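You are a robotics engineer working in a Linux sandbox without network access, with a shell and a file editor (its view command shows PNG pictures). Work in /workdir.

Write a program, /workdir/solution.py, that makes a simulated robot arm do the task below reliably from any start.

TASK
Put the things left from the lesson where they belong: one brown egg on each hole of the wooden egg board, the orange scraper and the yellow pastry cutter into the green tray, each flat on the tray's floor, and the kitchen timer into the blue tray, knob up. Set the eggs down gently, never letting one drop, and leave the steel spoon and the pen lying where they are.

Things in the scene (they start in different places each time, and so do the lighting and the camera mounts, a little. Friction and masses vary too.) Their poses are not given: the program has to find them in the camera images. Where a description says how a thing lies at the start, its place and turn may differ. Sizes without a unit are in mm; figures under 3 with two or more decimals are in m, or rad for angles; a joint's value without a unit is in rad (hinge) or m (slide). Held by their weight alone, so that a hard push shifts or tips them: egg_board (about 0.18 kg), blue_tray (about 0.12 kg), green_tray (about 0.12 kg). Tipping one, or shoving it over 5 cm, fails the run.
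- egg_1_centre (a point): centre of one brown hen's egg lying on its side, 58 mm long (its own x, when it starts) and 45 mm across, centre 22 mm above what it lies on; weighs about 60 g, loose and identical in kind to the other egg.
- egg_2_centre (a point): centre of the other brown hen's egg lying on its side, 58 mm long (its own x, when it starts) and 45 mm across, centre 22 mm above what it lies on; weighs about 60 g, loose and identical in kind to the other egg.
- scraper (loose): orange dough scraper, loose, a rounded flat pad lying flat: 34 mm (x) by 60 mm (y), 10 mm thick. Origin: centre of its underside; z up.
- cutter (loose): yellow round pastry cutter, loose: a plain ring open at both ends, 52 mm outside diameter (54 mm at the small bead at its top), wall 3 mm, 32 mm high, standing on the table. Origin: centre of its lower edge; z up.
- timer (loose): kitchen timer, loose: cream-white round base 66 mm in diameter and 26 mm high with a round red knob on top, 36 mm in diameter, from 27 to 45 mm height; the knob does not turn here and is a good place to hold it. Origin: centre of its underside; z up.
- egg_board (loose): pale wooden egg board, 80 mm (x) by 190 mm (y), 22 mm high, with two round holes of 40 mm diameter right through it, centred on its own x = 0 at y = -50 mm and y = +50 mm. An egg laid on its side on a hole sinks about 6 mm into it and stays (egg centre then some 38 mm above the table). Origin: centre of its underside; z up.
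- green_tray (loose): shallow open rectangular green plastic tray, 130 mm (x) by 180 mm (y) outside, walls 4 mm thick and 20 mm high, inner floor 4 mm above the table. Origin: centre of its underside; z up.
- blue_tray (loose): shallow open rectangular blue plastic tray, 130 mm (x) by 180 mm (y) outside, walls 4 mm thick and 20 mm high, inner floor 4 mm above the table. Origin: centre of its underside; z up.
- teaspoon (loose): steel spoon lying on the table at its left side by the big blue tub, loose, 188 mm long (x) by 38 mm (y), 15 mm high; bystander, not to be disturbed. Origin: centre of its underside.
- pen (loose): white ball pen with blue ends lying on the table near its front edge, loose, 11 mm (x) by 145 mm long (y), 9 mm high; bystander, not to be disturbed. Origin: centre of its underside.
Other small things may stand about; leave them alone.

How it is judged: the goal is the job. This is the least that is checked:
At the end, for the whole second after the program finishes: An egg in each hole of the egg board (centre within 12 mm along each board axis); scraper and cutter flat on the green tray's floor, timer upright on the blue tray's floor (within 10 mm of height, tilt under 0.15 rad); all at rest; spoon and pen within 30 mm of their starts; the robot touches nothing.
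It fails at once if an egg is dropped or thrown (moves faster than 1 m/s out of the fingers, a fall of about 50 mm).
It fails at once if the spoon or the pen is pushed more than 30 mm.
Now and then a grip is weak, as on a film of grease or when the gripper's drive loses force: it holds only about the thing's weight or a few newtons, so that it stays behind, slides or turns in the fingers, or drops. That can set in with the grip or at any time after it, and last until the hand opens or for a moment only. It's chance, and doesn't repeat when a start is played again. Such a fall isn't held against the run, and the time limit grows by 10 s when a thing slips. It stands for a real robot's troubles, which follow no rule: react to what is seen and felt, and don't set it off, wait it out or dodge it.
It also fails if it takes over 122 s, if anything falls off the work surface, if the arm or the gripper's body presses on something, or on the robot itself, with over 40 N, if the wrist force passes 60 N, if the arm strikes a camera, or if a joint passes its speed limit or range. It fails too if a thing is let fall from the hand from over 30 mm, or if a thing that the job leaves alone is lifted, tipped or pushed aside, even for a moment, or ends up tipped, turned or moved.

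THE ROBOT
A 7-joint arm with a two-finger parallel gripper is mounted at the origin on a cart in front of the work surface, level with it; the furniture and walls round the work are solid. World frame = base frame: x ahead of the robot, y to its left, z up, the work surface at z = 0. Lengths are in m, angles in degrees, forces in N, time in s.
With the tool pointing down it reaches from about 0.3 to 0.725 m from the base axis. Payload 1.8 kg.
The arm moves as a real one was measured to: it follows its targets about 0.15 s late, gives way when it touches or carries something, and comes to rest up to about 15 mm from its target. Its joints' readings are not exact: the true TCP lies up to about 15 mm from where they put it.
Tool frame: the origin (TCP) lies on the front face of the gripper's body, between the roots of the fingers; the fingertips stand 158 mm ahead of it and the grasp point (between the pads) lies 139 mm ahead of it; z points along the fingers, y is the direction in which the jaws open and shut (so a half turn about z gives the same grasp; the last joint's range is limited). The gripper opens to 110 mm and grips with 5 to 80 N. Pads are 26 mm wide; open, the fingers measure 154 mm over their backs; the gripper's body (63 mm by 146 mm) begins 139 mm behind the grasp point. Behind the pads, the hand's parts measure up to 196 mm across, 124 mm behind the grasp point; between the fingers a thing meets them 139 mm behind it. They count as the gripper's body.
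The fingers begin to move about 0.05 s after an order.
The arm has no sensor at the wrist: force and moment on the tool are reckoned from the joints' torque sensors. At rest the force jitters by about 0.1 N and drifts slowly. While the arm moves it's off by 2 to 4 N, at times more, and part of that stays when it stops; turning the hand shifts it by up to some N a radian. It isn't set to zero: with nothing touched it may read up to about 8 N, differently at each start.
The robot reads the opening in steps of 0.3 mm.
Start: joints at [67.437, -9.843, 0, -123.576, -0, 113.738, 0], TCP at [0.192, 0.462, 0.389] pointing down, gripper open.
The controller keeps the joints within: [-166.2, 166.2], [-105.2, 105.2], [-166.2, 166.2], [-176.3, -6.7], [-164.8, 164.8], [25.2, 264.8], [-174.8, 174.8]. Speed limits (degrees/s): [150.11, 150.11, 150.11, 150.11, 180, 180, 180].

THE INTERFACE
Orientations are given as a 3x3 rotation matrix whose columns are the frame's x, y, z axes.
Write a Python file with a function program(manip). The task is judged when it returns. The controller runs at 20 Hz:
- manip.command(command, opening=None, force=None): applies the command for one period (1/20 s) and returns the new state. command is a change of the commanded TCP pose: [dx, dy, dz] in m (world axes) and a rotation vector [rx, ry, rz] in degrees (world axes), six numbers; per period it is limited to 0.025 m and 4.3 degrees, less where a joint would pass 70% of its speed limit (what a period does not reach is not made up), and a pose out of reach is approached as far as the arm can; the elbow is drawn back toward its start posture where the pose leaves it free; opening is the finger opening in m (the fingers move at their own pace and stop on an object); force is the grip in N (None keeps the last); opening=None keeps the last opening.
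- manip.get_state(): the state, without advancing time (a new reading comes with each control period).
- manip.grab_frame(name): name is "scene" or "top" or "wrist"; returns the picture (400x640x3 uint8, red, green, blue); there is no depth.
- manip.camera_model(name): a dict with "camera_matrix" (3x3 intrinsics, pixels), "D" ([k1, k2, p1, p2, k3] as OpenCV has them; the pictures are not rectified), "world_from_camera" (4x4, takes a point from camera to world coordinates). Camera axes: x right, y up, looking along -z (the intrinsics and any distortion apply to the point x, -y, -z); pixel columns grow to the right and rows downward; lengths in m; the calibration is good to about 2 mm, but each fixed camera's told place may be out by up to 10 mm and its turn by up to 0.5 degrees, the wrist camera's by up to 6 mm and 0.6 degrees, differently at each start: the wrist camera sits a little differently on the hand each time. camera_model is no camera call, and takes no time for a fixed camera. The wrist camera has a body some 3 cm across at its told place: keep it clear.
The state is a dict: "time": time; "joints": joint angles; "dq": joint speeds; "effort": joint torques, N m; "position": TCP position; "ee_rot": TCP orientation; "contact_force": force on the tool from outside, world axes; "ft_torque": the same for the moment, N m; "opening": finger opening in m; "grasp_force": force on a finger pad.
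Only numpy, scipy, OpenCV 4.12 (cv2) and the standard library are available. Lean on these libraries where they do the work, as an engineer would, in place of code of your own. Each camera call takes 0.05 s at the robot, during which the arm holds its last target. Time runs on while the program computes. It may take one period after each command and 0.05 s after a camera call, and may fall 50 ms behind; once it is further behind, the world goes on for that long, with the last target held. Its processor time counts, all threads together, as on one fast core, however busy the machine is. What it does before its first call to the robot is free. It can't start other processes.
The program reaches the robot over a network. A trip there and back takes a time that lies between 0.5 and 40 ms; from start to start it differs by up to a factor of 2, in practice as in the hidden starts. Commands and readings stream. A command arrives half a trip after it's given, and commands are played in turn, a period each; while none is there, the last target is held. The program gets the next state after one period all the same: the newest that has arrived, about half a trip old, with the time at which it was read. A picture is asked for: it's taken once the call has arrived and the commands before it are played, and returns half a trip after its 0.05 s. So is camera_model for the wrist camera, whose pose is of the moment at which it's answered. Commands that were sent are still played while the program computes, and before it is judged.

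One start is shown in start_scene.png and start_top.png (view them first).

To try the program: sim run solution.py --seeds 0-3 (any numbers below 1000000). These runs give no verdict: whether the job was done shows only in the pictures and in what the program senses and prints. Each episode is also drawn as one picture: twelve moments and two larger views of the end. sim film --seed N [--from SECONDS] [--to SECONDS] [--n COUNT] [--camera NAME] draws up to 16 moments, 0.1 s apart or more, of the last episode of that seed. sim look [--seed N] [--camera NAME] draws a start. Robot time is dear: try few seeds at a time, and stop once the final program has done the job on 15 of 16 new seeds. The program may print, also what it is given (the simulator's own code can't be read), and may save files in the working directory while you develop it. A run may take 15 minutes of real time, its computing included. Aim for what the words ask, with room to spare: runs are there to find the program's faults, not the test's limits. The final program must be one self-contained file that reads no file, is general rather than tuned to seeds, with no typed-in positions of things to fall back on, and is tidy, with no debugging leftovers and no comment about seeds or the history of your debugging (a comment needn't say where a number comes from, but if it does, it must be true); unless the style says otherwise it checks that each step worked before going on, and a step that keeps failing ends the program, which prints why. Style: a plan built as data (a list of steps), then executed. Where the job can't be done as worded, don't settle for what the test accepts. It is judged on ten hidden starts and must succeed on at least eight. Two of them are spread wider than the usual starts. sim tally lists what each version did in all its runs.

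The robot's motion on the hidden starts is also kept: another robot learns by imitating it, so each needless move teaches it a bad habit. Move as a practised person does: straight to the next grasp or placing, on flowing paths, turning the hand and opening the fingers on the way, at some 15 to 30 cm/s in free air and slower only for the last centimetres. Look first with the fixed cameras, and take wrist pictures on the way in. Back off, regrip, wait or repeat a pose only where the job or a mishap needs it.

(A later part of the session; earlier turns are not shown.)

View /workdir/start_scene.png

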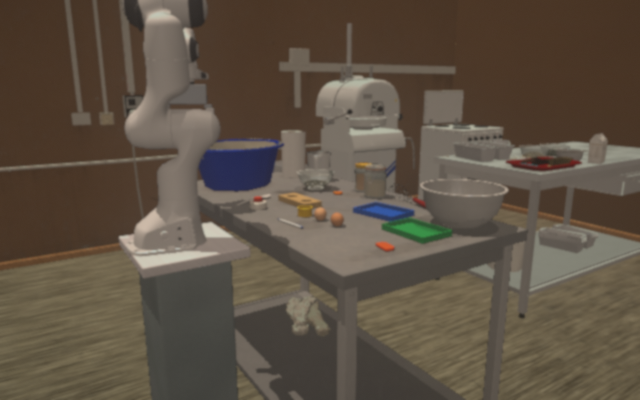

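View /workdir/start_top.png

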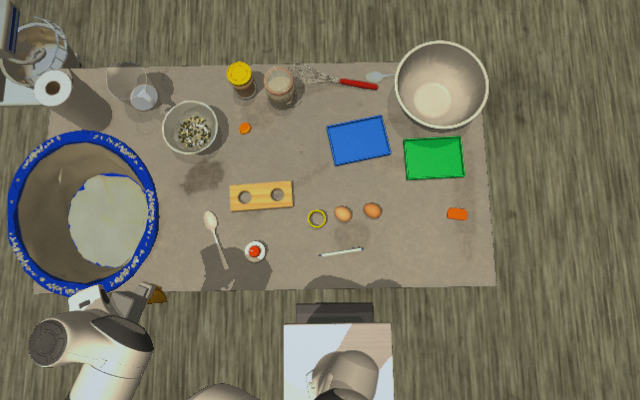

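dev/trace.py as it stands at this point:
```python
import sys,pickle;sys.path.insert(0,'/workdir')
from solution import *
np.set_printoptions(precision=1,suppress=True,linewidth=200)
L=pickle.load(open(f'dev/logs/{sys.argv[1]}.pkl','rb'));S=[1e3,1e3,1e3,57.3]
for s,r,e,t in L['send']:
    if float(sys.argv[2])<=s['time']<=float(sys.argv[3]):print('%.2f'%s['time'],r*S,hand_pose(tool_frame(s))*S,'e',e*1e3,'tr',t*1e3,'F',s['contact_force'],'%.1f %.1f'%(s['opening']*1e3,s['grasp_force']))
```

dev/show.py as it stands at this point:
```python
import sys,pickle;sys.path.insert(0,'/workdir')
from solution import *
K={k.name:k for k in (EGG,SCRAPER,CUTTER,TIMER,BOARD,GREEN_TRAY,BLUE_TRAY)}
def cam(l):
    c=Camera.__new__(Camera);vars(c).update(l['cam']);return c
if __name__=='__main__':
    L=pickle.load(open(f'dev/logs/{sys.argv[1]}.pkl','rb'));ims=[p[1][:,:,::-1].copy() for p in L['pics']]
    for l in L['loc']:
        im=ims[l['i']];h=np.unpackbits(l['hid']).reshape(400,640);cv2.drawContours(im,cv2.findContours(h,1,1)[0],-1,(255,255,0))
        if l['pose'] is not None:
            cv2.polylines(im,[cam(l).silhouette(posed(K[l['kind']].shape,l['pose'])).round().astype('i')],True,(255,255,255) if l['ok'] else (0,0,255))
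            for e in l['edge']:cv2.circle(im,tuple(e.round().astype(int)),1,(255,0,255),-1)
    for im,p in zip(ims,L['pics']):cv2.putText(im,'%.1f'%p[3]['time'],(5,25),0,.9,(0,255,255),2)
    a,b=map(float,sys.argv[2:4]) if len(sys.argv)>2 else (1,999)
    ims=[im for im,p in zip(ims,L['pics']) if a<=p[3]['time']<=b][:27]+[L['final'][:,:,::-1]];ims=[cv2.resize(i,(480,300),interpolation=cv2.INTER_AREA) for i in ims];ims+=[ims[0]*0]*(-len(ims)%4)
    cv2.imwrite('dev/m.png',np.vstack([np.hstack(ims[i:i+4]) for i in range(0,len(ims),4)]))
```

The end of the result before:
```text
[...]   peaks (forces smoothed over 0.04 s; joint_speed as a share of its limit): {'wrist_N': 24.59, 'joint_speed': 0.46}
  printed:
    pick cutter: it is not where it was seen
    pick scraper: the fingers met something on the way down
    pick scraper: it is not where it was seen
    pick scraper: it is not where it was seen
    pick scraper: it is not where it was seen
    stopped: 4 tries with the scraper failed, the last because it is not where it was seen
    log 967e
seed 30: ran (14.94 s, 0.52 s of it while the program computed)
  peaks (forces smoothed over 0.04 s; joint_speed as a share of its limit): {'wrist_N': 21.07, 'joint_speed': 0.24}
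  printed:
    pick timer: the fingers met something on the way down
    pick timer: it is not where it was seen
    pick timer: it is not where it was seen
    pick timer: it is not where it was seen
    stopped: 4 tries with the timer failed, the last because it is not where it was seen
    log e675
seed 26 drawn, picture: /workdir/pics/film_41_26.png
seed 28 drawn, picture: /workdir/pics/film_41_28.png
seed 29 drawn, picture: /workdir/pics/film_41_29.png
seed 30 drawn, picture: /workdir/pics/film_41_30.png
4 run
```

```bash
cd /workdir; for t in 3e32 967e e675 1db7; do echo == $t; cat dev/logs/$t.txt; done; python3 dev/trace.py 3e32 2 5;  python3 dev/show.py 967e 5 99
```

View /workdir/dev/m.png

```text
== 3e32
0.42 pick egg 59 0.071
1.33    loc egg [376.7 347.6 -17.9  57.7] [ 22.5 -13.1 -17.8  -1.1] 0.96 0.89 
1.65    loc egg [372.2 349.2 -17.7 232.5] [ -4.5   1.5   0.2 173.6] 0.69 0.72 
2.45   ease [371.1 350.1   2.4  52.3] ref [372.2 349.2  -3.   52.5] [-2.1 -1.9 -2.5 -2.5 -2.1 19.1]
3.92    search egg wrist []
3.99    search egg top []
5.11    search egg wrist []
5.17    search egg top [(array([354.2, 361.1,  -0. ,  57.8]), np.float64(1.0))]
5.39    search egg wrist []
5.46    search egg top [(array([353.2, 359.7,  -0. , 236.2]), np.float64(1.0))]
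5.67    search egg wrist []
5.74    search egg top [(array([353.1, 359.8,  -0. , 237.5]), np.float64(1.0))]
5.82 pick egg 57 0.071
6.38    loc egg [370.4 352.4 -17.6 226.1] [ -2.5   4.8   0.1 -11.4] 0.62 0.67 
6.70    loc egg [370.2 351.5 -17.5 244.1] [-1.6  1.7  0.2  6.7] 0.54 0.61 REJECT
7.30   ease [370.3 351.4   2.3  45.9] ref [370.4 352.4  -2.1  46. ] [-1.7 -1.8 -1.2 -1.7 -2.2 23.2]
8.77    search egg wrist []
8.84    search egg top []
9.96    search egg wrist []
10.03    search egg top [(array([354.1, 360.8,  -0. ,  56.2]), np.float64(1.0))]
10.24    search egg wrist []
10.31    search egg top [(array([354.1, 360.7,  -0. ,  53.7]), np.float64(1.0))]
10.38 pick egg 54 0.071
10.95    loc egg [371.  352.  -17.5  55.1] [-2.   1.5  0.2  1.4] 0.47 0.56 REJECT
11.27    loc egg [370.1 351.2 -17.4  49.7] [-2.9  0.8  0.3 -3.9] 0.30 0.39 REJECT
12.68    search egg wrist []
12.75    search egg top []
13.87    search egg wrist []
13.94    search egg top [(array([354.2, 361.1,  -0. ,  57.3]), np.float64(1.0))]
14.16    search egg wrist []
14.22    search egg top [(array([354.1, 361. ,  -0. ,  57.7]), np.float64(1.0))]
14.30 pick egg 58 0.071
14.87    loc egg [371.2 351.8 -17.5  54.4] [-1.7  1.   0.2 -3.3] 0.47 0.61 REJECT
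15.18    loc egg [368.4 352.5 -17.5  58.9] [-4.6  1.7  0.2  1.1] 0.34 0.44 REJECT
15.33 end
== 967e
0.52 pick egg 77 0.071
1.99    loc egg [551.6 338.1 -16.   81.3] [ 23.2  -8.  -16.    3.9] 0.90 0.78 
2.26    loc egg [547.6 337.6 -15.9 255.2] [ -3.9  -0.5   0.1 177.8] 0.81 0.72 
3.06   ease [545.5 337.7   5.3  75.2] ref [547.6 337.6  -0.4  75.1] [-0.4  0.2  0.3 -0.  -0.7  1.9]
3.46   gripped [547.6 338.5   5.8  75.3] inhand [ -0.9  -0.  -21.7] w 39.9 f 14.0
3.46 place egg -8 0.059
5.88    loc egg [ 653.2 -169.2   44.4   -5.3] [ 0.2  0.6  0.3 -4.4] 0.29 0.28 REJECT
5.88    loc egg board [ 653.  -314.   -15.9    1.4] [-19.  -12.9   0.2  -1.5] 0.94 0.50 
6.19    loc egg [ 652.6 -236.4   35.    -2.2] [-5.3  0.4  0.   5.3] 0.60 0.28 REJECT
6.19    loc egg board [ 649.5 -320.5  -12.    -0.7] [-3.5 -6.5  3.9 -3.6] 0.41 0.28 REJECT
6.69   ease [ 653.7 -261.    27.6   -7.3] ref [ 652.7 -264.1   24.    -7.5] [-1.2 -1.3 -1.4 -0.9 -0.3  5.9]
7.06 pick cutter -8 0.079
8.03    loc cutter [ 506.3 -225.2  -10.6   26. ] [ -5.5  11.4   5.1 -26.6] 0.57 0.78 REJECT
8.30    loc cutter [ 510.9 -226.8   -9.    51.1] [-0.9  9.8  6.8 -1.6] 0.37 0.44 REJECT
9.67    search cutter wrist []
9.73    search cutter top []
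10.90    search cutter wrist []
10.97    search cutter top []
12.88    search cutter wrist []
12.95    search cutter top [(array([ 508.9, -216.1,    0. ,   44.6]), np.float64(1.0))]
13.18    search cutter wrist []
13.24    search cutter top [(array([ 508.9, -216.1,    0. ,   44.3]), np.float64(1.0))]
13.24 pick scraper 8 0.06
14.31    loc scraper [ 425.6 -138.1  -15.4    5.2] [-0.5  4.7  0.4 -2.5] 0.72 0.72 
14.62    loc scraper [ 424.9 -132.8  -14.6    6.3] [-0.7  5.2  0.8 -1.5] 0.47 0.50 REJECT
14.82   ease [ 426.8 -134.5    1.7    5.2] ref [ 425.6 -138.3   -2.3    5.3] [-0.4 -0.9 -0.6 -0.  -0.4 31.6]
16.09    search scraper wrist []
16.16    search scraper top []
17.43    search scraper wrist [(array([ 425.5, -136.9,  -15. ,    6.3]), np.float64(0.66))]
17.65    search scraper wrist [(array([ 425.3, -136.8,  -15. ,    6.4]), np.float64(0.71))]
17.65 pick scraper 6 0.06
18.37    loc scraper [ 425.7 -134.2  -14.3    6.2] [ 0.4  2.6  0.7 -0.2] 0.55 0.61 REJECT
18.63    loc scraper [ 424.8 -132.6  -14.2    6.4] [-0.4  4.2  0.8 -0. ] 0.47 0.50 REJECT
20.00    search scraper wrist []
20.07    search scraper top []
21.33    search scraper wrist [(array([ 425.4, -137. ,  -15. ,    6.4]), np.float64(0.66))]
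21.56    search scraper wrist [(array([ 425.4, -136.9,  -15. ,    6.5]), np.float64(0.72))]
21.56 pick scraper 6 0.06
22.27    loc scraper [ 425.7 -134.3  -14.3    6.3] [ 0.4  2.6  0.7 -0.2] 0.54 0.56 REJECT
22.54    loc scraper [ 425.  -132.6  -14.2    6.4] [-0.4  4.3  0.8 -0.1] 0.47 0.50 REJECT
23.91    search scraper wrist []
23.98    search scraper top []
25.24    search scraper wrist [(array([ 425.4, -137. ,  -15. ,    6. ]), np.float64(0.66))]
25.46    search scraper wrist [(array([ 424.9, -136.9,  -15. ,    6.1]), np.float64(0.79))]
25.46 pick scraper 6 0.06
26.18    loc scraper [ 425.6 -134.3  -14.3    6.4] [0.7 2.6 0.7 0.3] 0.54 0.56 REJECT
26.45    loc scraper [ 424.9 -132.6  -14.2    6.4] [-0.   4.4  0.8  0.3] 0.47 0.50 REJECT
26.60 end
== e675
0.42 pick timer 68 0.062
1.58    loc timer [396.  258.  -24.2 -51.5] [ 22.9  -4.2 -24.1   1.3] 1.00 0.67 
1.85    loc timer [393.7 260.9 -23.7 -56.7] [-2.4  2.9  0.5 -3.9] 0.70 0.67 
2.25   ease [393.6 261.   26.8  67.3] ref [393.1 260.8  24.5  67.5] [ 2.7  2.6  3.6  4.2  3.8 23.6]
3.57    search timer wrist []
3.62    search timer top []
4.74    search timer wrist [(array([391.5, 262.4, -23.5, -17.4]), np.float64(0.58))]
4.96    search timer wrist [(array([391.6, 263. , -23.5, -14.6]), np.float64(0.82))]
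5.03 pick timer 68 0.062
5.63    loc timer [390.7 263.4 -22.6 -12.7] [-0.9  0.4  0.8  1.9] 0.52 0.94 REJECT
5.90    loc timer [389.2 262.9 -22.8  -6.6] [-2.4 -0.1  0.6  8. ] 0.12 0.22 REJECT
7.32    search timer wrist []
7.38    search timer top []
8.49    search timer wrist [(array([394.6, 260.9, -23.5, -21.1]), np.float64(0.55))]
8.71    search timer wrist [(array([394.5, 261.2, -23.5, -20.4]), np.float64(0.81))]
8.78 pick timer 68 0.062
9.39    loc timer [393.7 261.8 -22.6 -15. ] [-0.8  0.5  0.8  5.4] 0.55 0.89 REJECT
9.66    loc timer [391.9 261.2 -22.9 -20.2] [-2.6 -0.   0.6  0.2] 0.00 0.00 REJECT
11.07    search timer wrist []
11.13    search timer top []
12.25    search timer wrist [(array([397.7, 260. , -23.5, -12.7]), np.float64(0.82))]
12.47    search timer wrist [(array([397.6, 259.8, -23.5, -15.5]), np.float64(0.82))]
12.55 pick timer 68 0.062
13.16    loc timer [396.8 260.3 -22.6 -17.6] [-0.8  0.5  0.9 -2.1] 0.49 0.94 REJECT
13.43    loc timer [396.3 260.4 -23.  -19.2] [-1.3  0.6  0.4 -3.7] 0.36 0.39 REJECT
13.57 end
== 1db7
0.47 pick timer 38 0.062
1.68    loc timer [438.6 274.5   1.7  20.2] [ 12.6 -15.2   1.7   8.2] 0.99 1.00 
1.99    loc timer [439.2 274.    1.5  11.8] [ 0.5 -0.5 -0.2 -0.2] 1.00 0.94 
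3.09   gripped [439.4 275.1  34.1  37.2] inhand [ -0.9  -0.  -32.6] w 30.3 f 24.7
3.09 place timer 0 0.049999999999999996
4.80    loc timer [643.5  25.   71.7   4.4] [-1.3 -0.1  0.1 -1.2] 1.00 0.56 
4.80    loc blue tray [682.7 -36.1   4.5   8.1] [-6.6 -6.8  2.9 -1.5] 0.99 0.78 
5.12    loc timer [677.5 -24.9  48.3   0.4] [-0.   0.1  0.   0.3] 1.00 0.56 
5.12    loc blue tray [682.5 -36.4   2.5   8. ] [-0.2 -0.3 -2.  -1.6] 1.00 0.67 
5.77   ease [683.2 -35.8  39.6  -0.1] ref [684.7 -36.4  37.5   0. ] [5.8 5.9 6.1 6.  5.8 8.7]
6.13    loc timer [681.8 -35.9   7.    0.1] [-0.7  0.5  0.5  0.1] 1.00 1.00 
6.13 pick scraper -9 0.06
7.19    loc scraper [499.   84.4   2.  -11.2] [ 2.3  1.9 -0.7 -1.8] 1.00 0.61 
7.51    loc scraper [497.8  85.7   1.1 -11.1] [-1.2  1.3 -0.9 -1.7] 1.00 1.00 
8.31   gripped [499.1  86.2   3.8 -11. ] inhand [-1.1 -0.  -2.7] w 30.9 f 20.1
8.31 place scraper -30 0.048
10.12    loc scraper [ 500.7 -263.2   73.7  -28. ] [-1.5  0.7 -0.2  0.1] 1.00 0.50 
10.12    loc green tray [ 488.3 -367.7    3.6   -9.4] [-9.2 -3.4  1.4 -1.7] 0.90 0.78 
10.38    loc scraper [ 498.2 -310.4   54.4  -29.6] [-0.  -0.1  0.2  0.5] 1.00 0.50 
10.38    loc green tray [ 488.3 -365.1    3.6   -9.2] [-0.   2.7  0.  -1.5] 0.99 0.72 
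11.18   ease [ 496.7 -326.3    8.2  -30. ] ref [ 497.  -327.     5.6  -30. ] [ 6.5  6.4  5.9  6.   6.2 15.6]
11.55    loc scraper [ 495.2 -325.5    7.2  -29.9] [ 0.6  0.1 -0.4  0.1] 1.00 1.00 
11.55 pick cutter -38 0.079
12.42    loc cutter [ 324.6 -276.4    1.5    6.4] [ 0.5  3.5 -2.1 -5.9] 0.99 1.00 
12.73    loc cutter [ 325.3 -276.9    1.2   12.7] [ 0.7 -0.5 -0.3  0.4] 1.00 1.00 
13.68   gripped [ 328.4 -280.5   10.   -37.8] inhand [-4.6  0.  -8.8] w 49.5 f 15.0
13.68 place cutter -45 0.067
14.65    loc cutter [ 425.1 -360.6   54.5  -41.9] [ 0.2 -0.2  0.4  0.4] 1.00 0.67 
14.65    loc green tray [ 490.2 -368.7    1.8   -9.3] [ 2.  -2.5 -1.8 -1.6] 0.99 0.72 
14.96    loc cutter [ 472.3 -399.2   43.1  -45.6] [-0.1 -0.   0.4 -1. ] 1.00 0.61 
14.96    loc green tray [ 488.5 -366.    -0.2   -9.1] [-0.9  1.6 -2.8 -1.4] 0.99 0.56 
15.61   ease [ 483.9 -406.8   15.1  -44.7] ref [ 485.2 -408.6   10.5  -45. ] [ 6.6  6.9  6.8  7.   7.2 14.3]
15.97    loc cutter [ 481.1 -403.7    6.2  -42.7] [-1.   1.8  2.4  2.3] 0.95 0.94 
15.97 pick egg -78 0.071
16.94    loc egg [ 502.6 -210.     1.4  -80. ] [ 4.5  0.6 -0.1 -1.5] 1.00 0.67 
17.25    loc egg [ 501.4 -210.3    1.3  -81.3] [-1.1 -0.3 -0.  -2.8] 1.00 1.00 
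18.35   gripped [ 503.9 -210.9   15.1  -81.2] inhand [ -1.   -0.  -13.7] w 40.5 f 14.0
18.35 place egg 15 0.059
20.52    loc egg [591.  226.2  72.1   5.9] [-2.4 -0.2  0.  -1. ] 1.00 0.44 
20.52    loc egg board [614.1 345.1   1.5  -1.3] [ 6.5  1.6  0.  -1.1] 0.99 0.94 
20.78    loc egg [604.3 277.3  60.7  14.7] [0.1 0.1 0.  0. ] 0.96 0.33 
20.78    loc egg board [614.5 343.9   2.1  -1.7] [ 0.4 -1.2  0.6 -1.5] 1.00 0.78 
21.53   ease [614.7 294.7  31.2  15.1] ref [616.3 294.8  28.3  15. ] [ 6.1  5.6  5.8  6.   6.8 10.2]
21.89 pick egg 11 0.071
22.76    loc egg [539.4 178.7   1.8   4.9] [-1.9 -0.5 -0.  -6. ] 0.99 0.61 
23.02    loc egg [539.5 179.7   1.3  10.2] [ 0.1  1.  -0.4 -0.6] 1.00 1.00 
24.12   gripped [542.8 180.3  15.3   9.9] inhand [ -3.3  -0.  -14. ] w 39.6 f 14.0
24.12 place egg 0 0.059
25.29    loc egg [595.5 337.1  87.8   3.1] [-0.1 -0.1 -0.   0.2] 1.00 0.28 
25.29    loc egg board [613.5 344.6   3.5  -2.1] [-0.8  0.2  1.7 -1.9] 1.00 0.72 
25.61    loc egg [613.5 386.7  58.8  -0.7] [ 0.1 -0.2 -0.  -1. ] 1.00 0.28 
25.61    loc egg board [612.  343.9   3.8  -2.1] [-1.9 -0.6  1.  -1.9] 1.00 0.67 
26.41   ease [616.4 393.1  31.8   0.1] ref [617.2 393.9  27.9   0. ] [4.6 4.7 4.9 5.  5.1 7.9]
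27.67 end
2.00 [372.  349.4  31.   53. ] [373.3 348.7  33.9  53.3] e [-2.1  1.4  4.6] tr [-0.5  0.8  2.3] F [ 2.  -0.8 -1.6] 71.1 0.0
2.05 [372.1 349.3  26.3  52.8] [372.7 348.9  30.4  52.9] e [-1.5  0.9  3.5] tr [-0.7  0.9  2.6] F [ 2.  -0.7 -1.5] 71.1 0.0
2.10 [372.1 349.2  21.7  52.7] [372.1 349.2  26.9  52.7] e [-0.8  0.5  2.2] tr [-0.8  0.9  2.8] F [ 1.5 -1.3 -1.1] 71.1 0.0
2.15 [372.2 349.2  17.1  52.6] [371.4 349.5  23.5  52.6] e [0.  0.1 0.9] tr [-0.8  0.9  2.9] F [ 1.8 -1.  -1.8] 71.1 0.0
2.20 [372.2 349.2  12.6  52.5] [370.8 349.8  19.8  52.6] e [ 0.8 -0.3 -0.3] tr [-0.7  0.9  2.9] F [ 2.5 -1.4 -2.1] 71.1 0.0
2.25 [372.2 349.2   8.3  52.5] [370.4 349.8  16.   52.6] e [ 1.4 -0.6 -1.2] tr [-0.5  0.8  2.8] F [ 2.3 -1.  -1.9] 71.1 0.0
2.30 [372.2 349.2   4.3  52.5] [370.2 349.8  11.9  52.5] e [ 1.8 -0.7 -1.9] tr [-0.4  0.8  2.6] F [ 1.8 -1.4 -2.5] 71.1 0.0
2.35 [372.2 349.2   1.1  52.5] [370.3 349.7   7.8  52.4] e [ 2.  -0.6 -2.2] tr [-0.2  0.7  2.4] F [ 2.2 -1.6 -2.5] 71.1 0.0
2.40 [372.2 349.2  -1.5  52.5] [370.7 349.8   4.1  52.4] e [ 1.9 -0.5 -2.2] tr [0.  0.7 2.1] F [ 1.9 -1.7 -2.1] 71.1 0.5
2.45 [372.2 349.2  -3.   52.5] [371.1 350.1   2.4  52.3] e [ 1.4 -0.6 -2. ] tr [0.2 0.6 1.9] F [-3.8 -7.2 19.1] 71.1 11.7
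2.50 [372.2 349.2   5.4  52.5] [371.5 350.4   3.3  52.3] e [ 1.1 -0.9  3. ] tr [0.2 0.6 0. ] F [-0.7 -3.4  6. ] 71.1 3.3
2.55 [372.2 349.2   5.8  52.5] [371.6 350.3   3.3  52.3] e [ 0.7 -1.2  2.1] tr [0.2 0.5 0.2] F [-1.  -2.2  5.8] 71.1 4.2
2.60 [372.2 349.2   6.1  52.5] [371.4 350.4   3.6  52.3] e [ 0.6 -1.1  2.2] tr [0.3 0.4 0.4] F [ 0.4 -2.6  2. ] 71.1 2.4
2.65 [372.2 349.2   6.3  52.5] [371.4 350.3   4.4  52.3] e [ 0.7 -1.2  2.1] tr [0.4 0.3 0.6] F [ 2. -2. -2.] 71.1 0.0
2.70 [372.2 349.2   6.4  52.5] [371.7 350.5   5.   52.3] e [ 0.8 -1.2  1.6] tr [0.5 0.1 0.8] F [ 2.  -1.9 -1.8] 71.1 0.0
2.75 [372.2 349.2   6.4  52.5] [371.9 350.3   5.   52.2] e [ 0.4 -1.3  1.3] tr [0.5 0.  0.9] F [ 2.2 -2.  -1.9] 71.1 0.0
2.80 [372.2 349.2   6.4  52.5] [372.1 350.2   5.   52.2] e [ 0.2 -1.2  1.4] tr [0.5 0.  0.9] F [ 2.4 -1.9 -1.9] 71.1 0.0
2.85 [372.2 349.2   6.4  52.5] [372.2 350.    5.   52.2] e [ 0.1 -1.   1.4] tr [0.5 0.  0.9] F [ 1.9 -2.1 -2.4] 71.1 0.0
2.90 [372.2 349.2   6.4  52.5] [372.2 349.9   4.9  52.1] e [ 0.  -0.9  1.5] tr [0.5 0.  0.9] F [ 2.  -1.8 -2. ] 71.1 0.0
2.95 [372.2 349.2   6.4  52.5] [372.4 349.7   4.9  52.2] e [-0.1 -0.8  1.5] tr [0.5 0.  0.9] F [ 1.9 -1.9 -2. ] 71.1 0.0
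3.00 [372.2 349.2   8.6  52.5] [372.5 349.6   4.9  52.2] e [-0.2 -0.6  1.5] tr [ 0.5 -0.1  1.1] F [ 2.  -1.9 -2.2] 71.1 0.0
3.05 [372.2 349.2  11.1  52.5] [372.6 349.5   4.9  52.3] e [-0.3 -0.4  1.5] tr [ 0.4 -0.1  1.2] F [ 1.6 -2.1 -2.2] 71.1 0.0
3.10 [372.2 349.2  15.6  52.5] [373.3 350.1   5.9  52.4] e [-0.4 -0.3  3. ] tr [ 0.4 -0.1  1.5] F [ 1.6 -2.5 -3.9] 71.1 0.0
3.15 [372.2 349.2  21.6  52.5] [374.4 351.3   9.2  52.5] e [-1.1 -0.9  4.5] tr [ 0.3 -0.2  1.8] F [ 1.6 -2.3 -4. ] 71.1 0.0
3.20 [372.2 349.2  29.   52.5] [375.7 353.   15.1  52.6] e [-2.2 -2.2  4.9] tr [ 0.2 -0.3  1.9] F [ 1.6 -1.4 -4.7] 71.1 0.0
3.25 [372.2 349.2  37.4  52.5] [376.8 354.3  23.3  52.6] e [-3.5 -3.8  4.5] tr [ 0.1 -0.4  2. ] F [ 1.4 -0.9 -3.3] 71.1 0.0
3.30 [372.2 349.2  45.6  52.5] [377.2 354.8  33.   52.7] e [-4.6 -5.2  3.2] tr [-0.  -0.5  2. ] F [ 2.6 -0.6 -3.2] 71.1 0.0
3.35 [372.2 349.2  53.3  52.5] [376.7 354.3  42.8  52.7] e [-5.  -5.7  1.7] tr [-0.2 -0.7  2. ] F [ 3.1 -0.1 -0.8] 71.1 0.0
3.40 [372.2 349.2  60.2  52.5] [375.2 352.9  51.7  52.7] e [-4.5 -5.1  0.2] tr [-0.5 -1.   2. ] F [ 2.7  0.  -1.1] 71.1 0.0
3.45 [372.2 349.2  66.2  52.5] [373.4 351.3  59.3  52.7] e [-3.  -3.7 -0.8] tr [-0.8 -1.4  1.9] F [ 1.5 -1.1 -1.4] 71.1 0.0
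3.50 [372.2 349.2  71.3  52.5] [372.  350.   65.7  52.7] e [-1.3 -2.1 -1.3] tr [-0.9 -1.6  1.8] F [ 2.1 -1.2 -1.1] 71.1 0.0
3.55 [372.2 349.2  75.6  52.5] [370.9 349.   71.   52.7] e [ 0.2 -0.8 -1.4] tr [-0.9 -1.7  1.7] F [ 2.5  0.  -1. ] 71.1 0.0
3.60 [372.2 349.2  78.9  52.5] [370.2 348.4  75.2  52.7] e [ 1.3  0.1 -1.3] tr [-0.8 -1.6  1.5] F [ 2.5 -0.  -1.4] 71.1 0.0
3.65 [372.2 349.2  81.4  52.5] [369.9 347.9  78.4  52.7] e [ 1.9  0.8 -1. ] tr [-0.6 -1.6  1.4] F [ 2.7  0.6 -2. ] 71.1 0.0
3.70 [372.2 349.2  82.9  52.5] [369.8 347.6  80.6  52.7] e [ 2.3  1.3 -0.6] tr [-0.3 -1.4  1.4] F [ 2.1  0.5 -2.1] 71.1 0.0
3.75 [372.2 349.2  83.9  52.5] [369.9 347.5  82.   52.7] e [ 2.4  1.6 -0.1] tr [-0.1 -1.3  1.4] F [ 1.9  0.6 -2.4] 71.1 0.0
3.80 [372.2 349.2  84.3  52.5] [370.2 347.6  82.7  52.7] e [2.3 1.7 0.4] tr [ 0.1 -1.1  1.4] F [ 2.2  0.4 -2.3] 71.1 0.0
3.85 [372.2 349.2  84.5  52.5] [370.6 347.9  83.1  52.7] e [2.  1.5 0.9] tr [ 0.3 -1.   1.5] F [ 2.1  0.2 -2.6] 71.1 0.0
4.04 [372.2 349.2  86.7  52.5] [371.4 348.2  83.7  52.7] e [1.5 1.3 1.1] tr [ 0.5 -0.8  1.6] F [ 1.7  0.5 -2.8] 71.1 0.0
4.09 [372.2 349.2  89.2  52.5] [371.5 348.3  83.7  52.7] e [0.8 0.9 2.3] tr [ 0.6 -0.7  1.8] F [ 1.4 -0.1 -3.3] 71.1 0.0
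4.14 [372.2 349.2  93.7  52.5] [372.3 349.2  84.9  52.7] e [0.7 0.9 2.8] tr [ 0.6 -0.6  2.1] F [ 1.7 -0.4 -4.7] 71.1 0.0
4.19 [372.2 349.2  99.7  52.5] [373.8 350.8  88.7  52.7] e [-0.1 -0.   3.5] tr [ 0.6 -0.6  2.3] F [ 2.   0.3 -4.8] 71.1 0.0
4.24 [372.2 349.2 107.6  52.5] [375.5 352.6  95.1  52.8] e [-1.6 -1.6  3.5] tr [ 0.5 -0.7  2.3] F [ 2.6  0.5 -4.5] 71.1 0.0
4.29 [372.2 349.2 116.8  52.5] [376.8 354.1 103.7  52.8] e [-3.3 -3.4  2.6] tr [ 0.5 -0.6  2.2] F [ 3.3  0.1 -3.9] 71.1 0.0
4.34 [372.2 349.2 127.2  52.5] [377.4 354.9 114.   52.8] e [-4.6 -4.9  1.3] tr [ 0.5 -0.6  2.1] F [ 2.9  0.2 -2.7] 71.1 0.0
4.39 [372.2 349.2 137.6  52.5] [377.3 355.1 125.2  52.8] e [-5.2 -5.8 -0.2] tr [ 0.5 -0.6  2. ] F [ 2.8 -0.3 -2.3] 71.1 0.0
4.44 [372.2 349.2 147.5  52.5] [376.3 354.3 136.4  52.8] e [-5.1 -5.9 -1.4] tr [ 0.4 -0.6  1.9] F [ 3.  -0.1 -1.3] 71.1 0.0
4.49 [372.2 349.2 156.6  52.5] [374.8 352.8 146.6  52.8] e [-4.2 -5.2 -2.2] tr [ 0.3 -0.7  1.8] F [ 2.6  0.2 -1. ] 71.1 0.0
4.54 [372.2 349.2 164.8  52.5] [373.2 351.2 155.4  52.8] e [-2.6 -3.6 -2.3] tr [ 0.2 -0.8  1.6] F [ 3.7 -0.9 -0.4] 71.1 0.0
4.59 [372.2 349.2 172.1  52.5] [372.  349.9 163.2  52.8] e [-1.  -2.  -1.8] tr [ 0.1 -0.9  1.5] F [ 3.1 -1.7 -0.4] 71.1 0.0
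4.64 [372.2 349.2 178.6  52.5] [371.4 349.2 170.1  52.8] e [ 0.1 -0.7 -1.1] tr [ 0.1 -1.   1.4] F [ 2.7 -1.1 -0.9] 71.1 0.0
4.69 [372.2 349.2 184.2  52.5] [371.1 348.9 176.3  52.8] e [ 0.8 -0.  -0.4] tr [ 0.2 -1.   1.3] F [ 2.3 -0.2 -1.3] 71.1 0.0
4.74 [372.2 349.2 188.9  52.5] [371.1 348.9 181.7  52.8] e [1.1 0.3 0.2] tr [ 0.3 -1.   1.3] F [ 1.4 -0.1 -1.2] 71.1 0.0
4.79 [372.2 349.2 192.7  52.5] [371.2 349.  186.4  52.8] e [1.1 0.3 0.7] tr [ 0.4 -0.9  1.4] F [ 1.3 -0.4 -1.9] 71.1 0.0
4.84 [372.2 349.2 195.6  52.5] [371.4 349.1 190.2  52.8] e [1.  0.2 1. ] tr [ 0.5 -0.9  1.5] F [ 1.9  0.2 -1.9] 71.1 0.0
4.89 [372.2 349.2 197.7  52.5] [371.6 349.2 193.3  52.8] e [0.8 0.  1.2] tr [ 0.6 -0.9  1.6] F [ 1.7  0.3 -1.7] 71.1 0.0
4.94 [372.2 349.2 198.8  52.5] [371.8 349.3 195.5  52.8] e [ 0.5 -0.1  1.4] tr [ 0.6 -0.9  1.8] F [ 1.8 -0.5 -1.8] 71.1 0.0
4.99 [372.2 349.2 199.7  52.5] [372.  349.3 196.9  52.8] e [ 0.3 -0.1  1.5] tr [ 0.7 -0.9  1.9] F [ 2.1 -0.5 -1.9] 71.1 0.0
```

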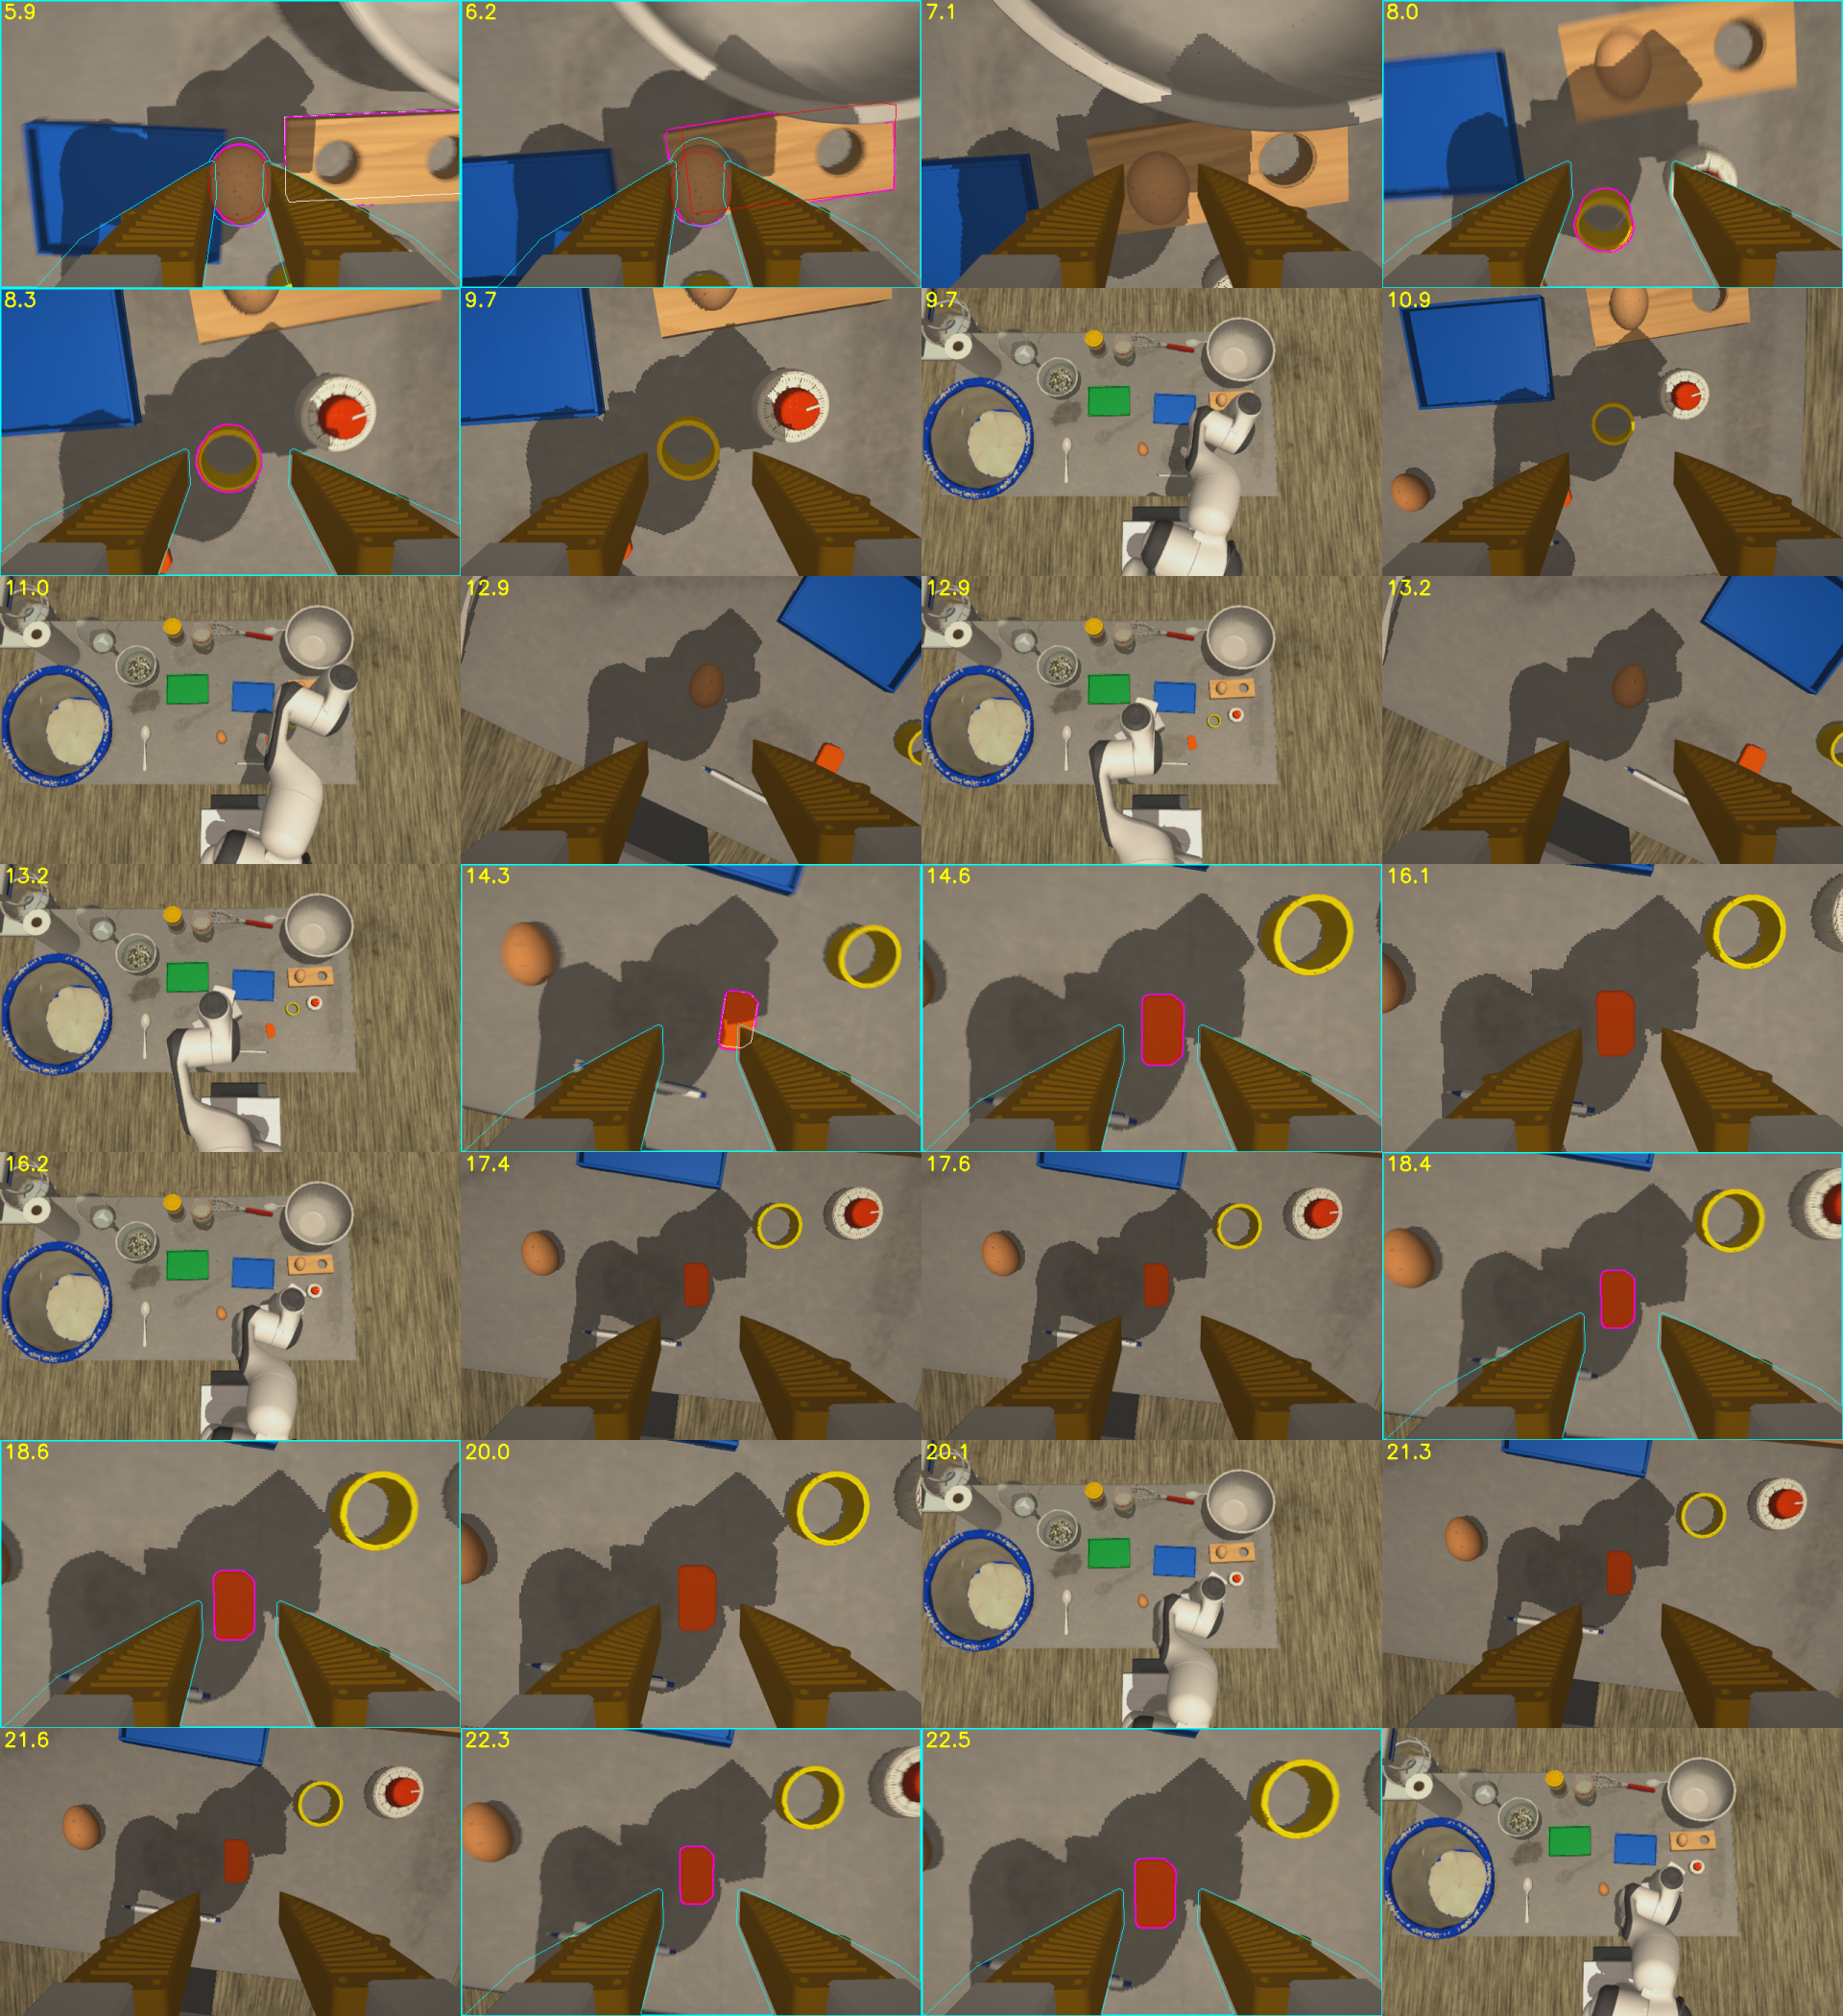

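```bash
cd /workdir; cat > dev/h.py <<'E'
import sys;sys.path.insert(0,'dev')
from show import *
import time
np.set_printoptions(precision=1,suppress=True,linewidth=200);S=[1e3,1e3,1e3,57.3];ims=[]
of=View.fit;E=[0]
def g(s,k,e,*a):E[0]=e;return of(s,k,e,*a)
View.fit=g
for t in sys.argv[1:]:
    L=pickle.load(open(f'dev/logs/{t}.pkl','rb'));print(t);n=0
    for l in L['loc'][:12]:
        if l['margin']<30:continue
        _,im,a,b=L['pics'][l['i']];v=View(im,cam(l),L['colour']);v.hidden=np.unpackbits(l['hid']).reshape(400,640)
        t0=time.process_time();r=v.locate(Thing(K[l['kind']],0,l['thr']),l['guess'],(.03,.03,.02,.5),l['margin']);t0=time.process_time()-t0
        print('%.1f'%b['time'],l['kind'],(b['position']-a['position'])/(b['time']-a['time'])*1e3,r and (r.pose*S,'%.2f %.2f'%(r.agreement,r.coverage)),'%.3f'%t0)
        if n<2:
            n+=1;c=E[0].mean(0).astype(int);z=cv2.resize(cv2.getRectSubPix(im,(111,111),tuple(map(float,c)))[:,:,::-1],None,fx=4,fy=4,interpolation=0)
            for e in E[0]:cv2.circle(z,tuple(((e-c+55)*4+1.5).round().astype(int)),1,(255,255,0))
            ims.append(z)
ims+=[ims[0]*0]*(-len(ims)%4);cv2.imwrite('dev/m.png',np.vstack([np.hstack(ims[i:i+4]) for i in range(0,len(ims),4)]))
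E
python3 dev/h.py 3e32 967e e675 1db7
```

View /workdir/dev/m.png

```text
3e32
1.3 egg [ 178.8 -111.1 -151.8] (array([376.8, 347.5, -18.5,  57.7]), '0.96 0.89') 0.020
1.6 egg [ 136.7  -82.9 -179.9] (array([373.4, 352.1,  -6.3,  60.1]), '0.75 0.83') 0.016
6.4 egg [   9.5    7.  -248.6] (array([372.4, 353.6,  -1.3, 234.2]), '1.00 1.00') 0.011
6.7 egg [ -13.5   26.  -148.3] (array([370.9, 354.8,   1.1, 233. ]), '1.00 1.00') 0.010
10.9 egg [  13.8    5.1 -248.4] (array([372.4, 353.6,  -1.5, 234.8]), '1.00 1.00') 0.013
11.3 egg [   3.5   -0.5 -149. ] None 0.010
14.9 egg [   9.     9.5 -248.2] (array([372.4, 353.6,  -1.2, 234.1]), '1.00 1.00') 0.011
15.2 egg [   0.6    2.1 -149.1] None 0.011
967e
2.0 egg [217.8 -72.6 -99.2] (array([551.8, 337.9, -17. ,  81.6]), '0.90 0.78') 0.012
2.3 egg [ 163.8  -51.4 -138.4] (array([547.6, 341.6,  -0. ,  88.2]), '0.86 0.83') 0.010
5.9 egg board [  53.3 -249.8   -4.2] (array([ 655.8, -309.9,    6.6,    1.4]), '1.00 0.61') 0.009
6.2 egg board [ -51.8 -192.9  -61.2] (array([ 654.8, -308.6,    5.2,    1.6]), '0.96 0.50') 0.009
8.0 cutter [-260.8   66.    -2. ] (array([ 510.8, -226.2,   -0. ,   52.9]), '0.85 0.94') 0.011
8.3 cutter [ -77.6   27.4 -122.8] (array([ 514. , -226.5,    0.5,   53.1]), '1.00 1.00') 0.010
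14.3 scraper [   4.8 -189.5 -180.3] (array([ 427.4, -135.8,   -1.5,    6.6]), '1.00 0.83') 0.007
14.6 scraper [  14.7  -19.  -139.4] (array([ 427.7, -132.9,    0.1,    6.4]), '1.00 1.00') 0.009
18.4 scraper [   9.4    1.8 -241.1] (array([ 427.7, -134.3,   -1.3,    6.4]), '1.00 1.00') 0.008
18.6 scraper [   6.2    1.2 -154.9] (array([ 427.4, -133. ,   -0.6,    6.6]), '1.00 1.00') 0.007
e675
1.6 timer [ 147.8 -155.2 -123.7] (array([396.3, 257.5, -26. , -53.9]), '1.00 0.67') 0.008
1.9 timer [ 125.4  -84.4 -175.6] (array([393.3, 263.7,  -9.5, -56. ]), '0.95 0.89') 0.009
5.6 timer [   8.8   15.1 -233.3] (array([391.8, 266.6,  -6.7, -15.2]), '1.00 1.00') 0.008
5.9 timer [   2.5    3.1 -157.5] (array([391. , 267.5,  -3.2, -12.4]), '1.00 1.00') 0.008
9.4 timer [  15.7    8.8 -233.6] (array([394.8, 265.2,  -6.5, -23.3]), '1.00 1.00') 0.008
9.7 timer [   5.6    1.  -157.5] (array([393.9, 266.1,  -3. , -13.7]), '1.00 1.00') 0.008
13.2 timer [  17.    8. -234.] (array([397.9, 263.8,  -6.1, -16.3]), '1.00 1.00') 0.007
13.4 timer [   5.6    1.4 -157.2] (array([397. , 264.7,  -3. , -14.8]), '1.00 1.00') 0.007
1db7
1.7 timer [ 174.1 -137.6 -121.6] (array([438.6, 274.5,   1.7,  20.4]), '0.99 1.00') 0.010
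2.0 timer [ 147.2 -122.3 -104.2] (array([439.1, 273.8,   0.8,  11.9]), '1.00 0.94') 0.009
4.8 blue tray [ 163.4 -202.4  -20.1] (array([682.6, -36. ,   5. ,   8.1]), '0.99 0.78') 0.010
5.1 blue tray [  29.6  -84.4 -128.1] (array([682.5, -36.4,   2.4,   8. ]), '1.00 0.67') 0.007
7.2 scraper [-228.2  135.8  -43.7] (array([497. ,  84.7,  -2.7, -11.1]), '1.00 0.61') 0.007
7.5 scraper [ -27.8   32.7 -134.9] (array([497.2,  85.8,  -1.4, -11. ]), '1.00 1.00') 0.007
10.1 green tray [  -0.6 -246.2  -34.5] (array([ 488.4, -367.4,    4. ,   -9.4]), '0.91 0.78') 0.012
```

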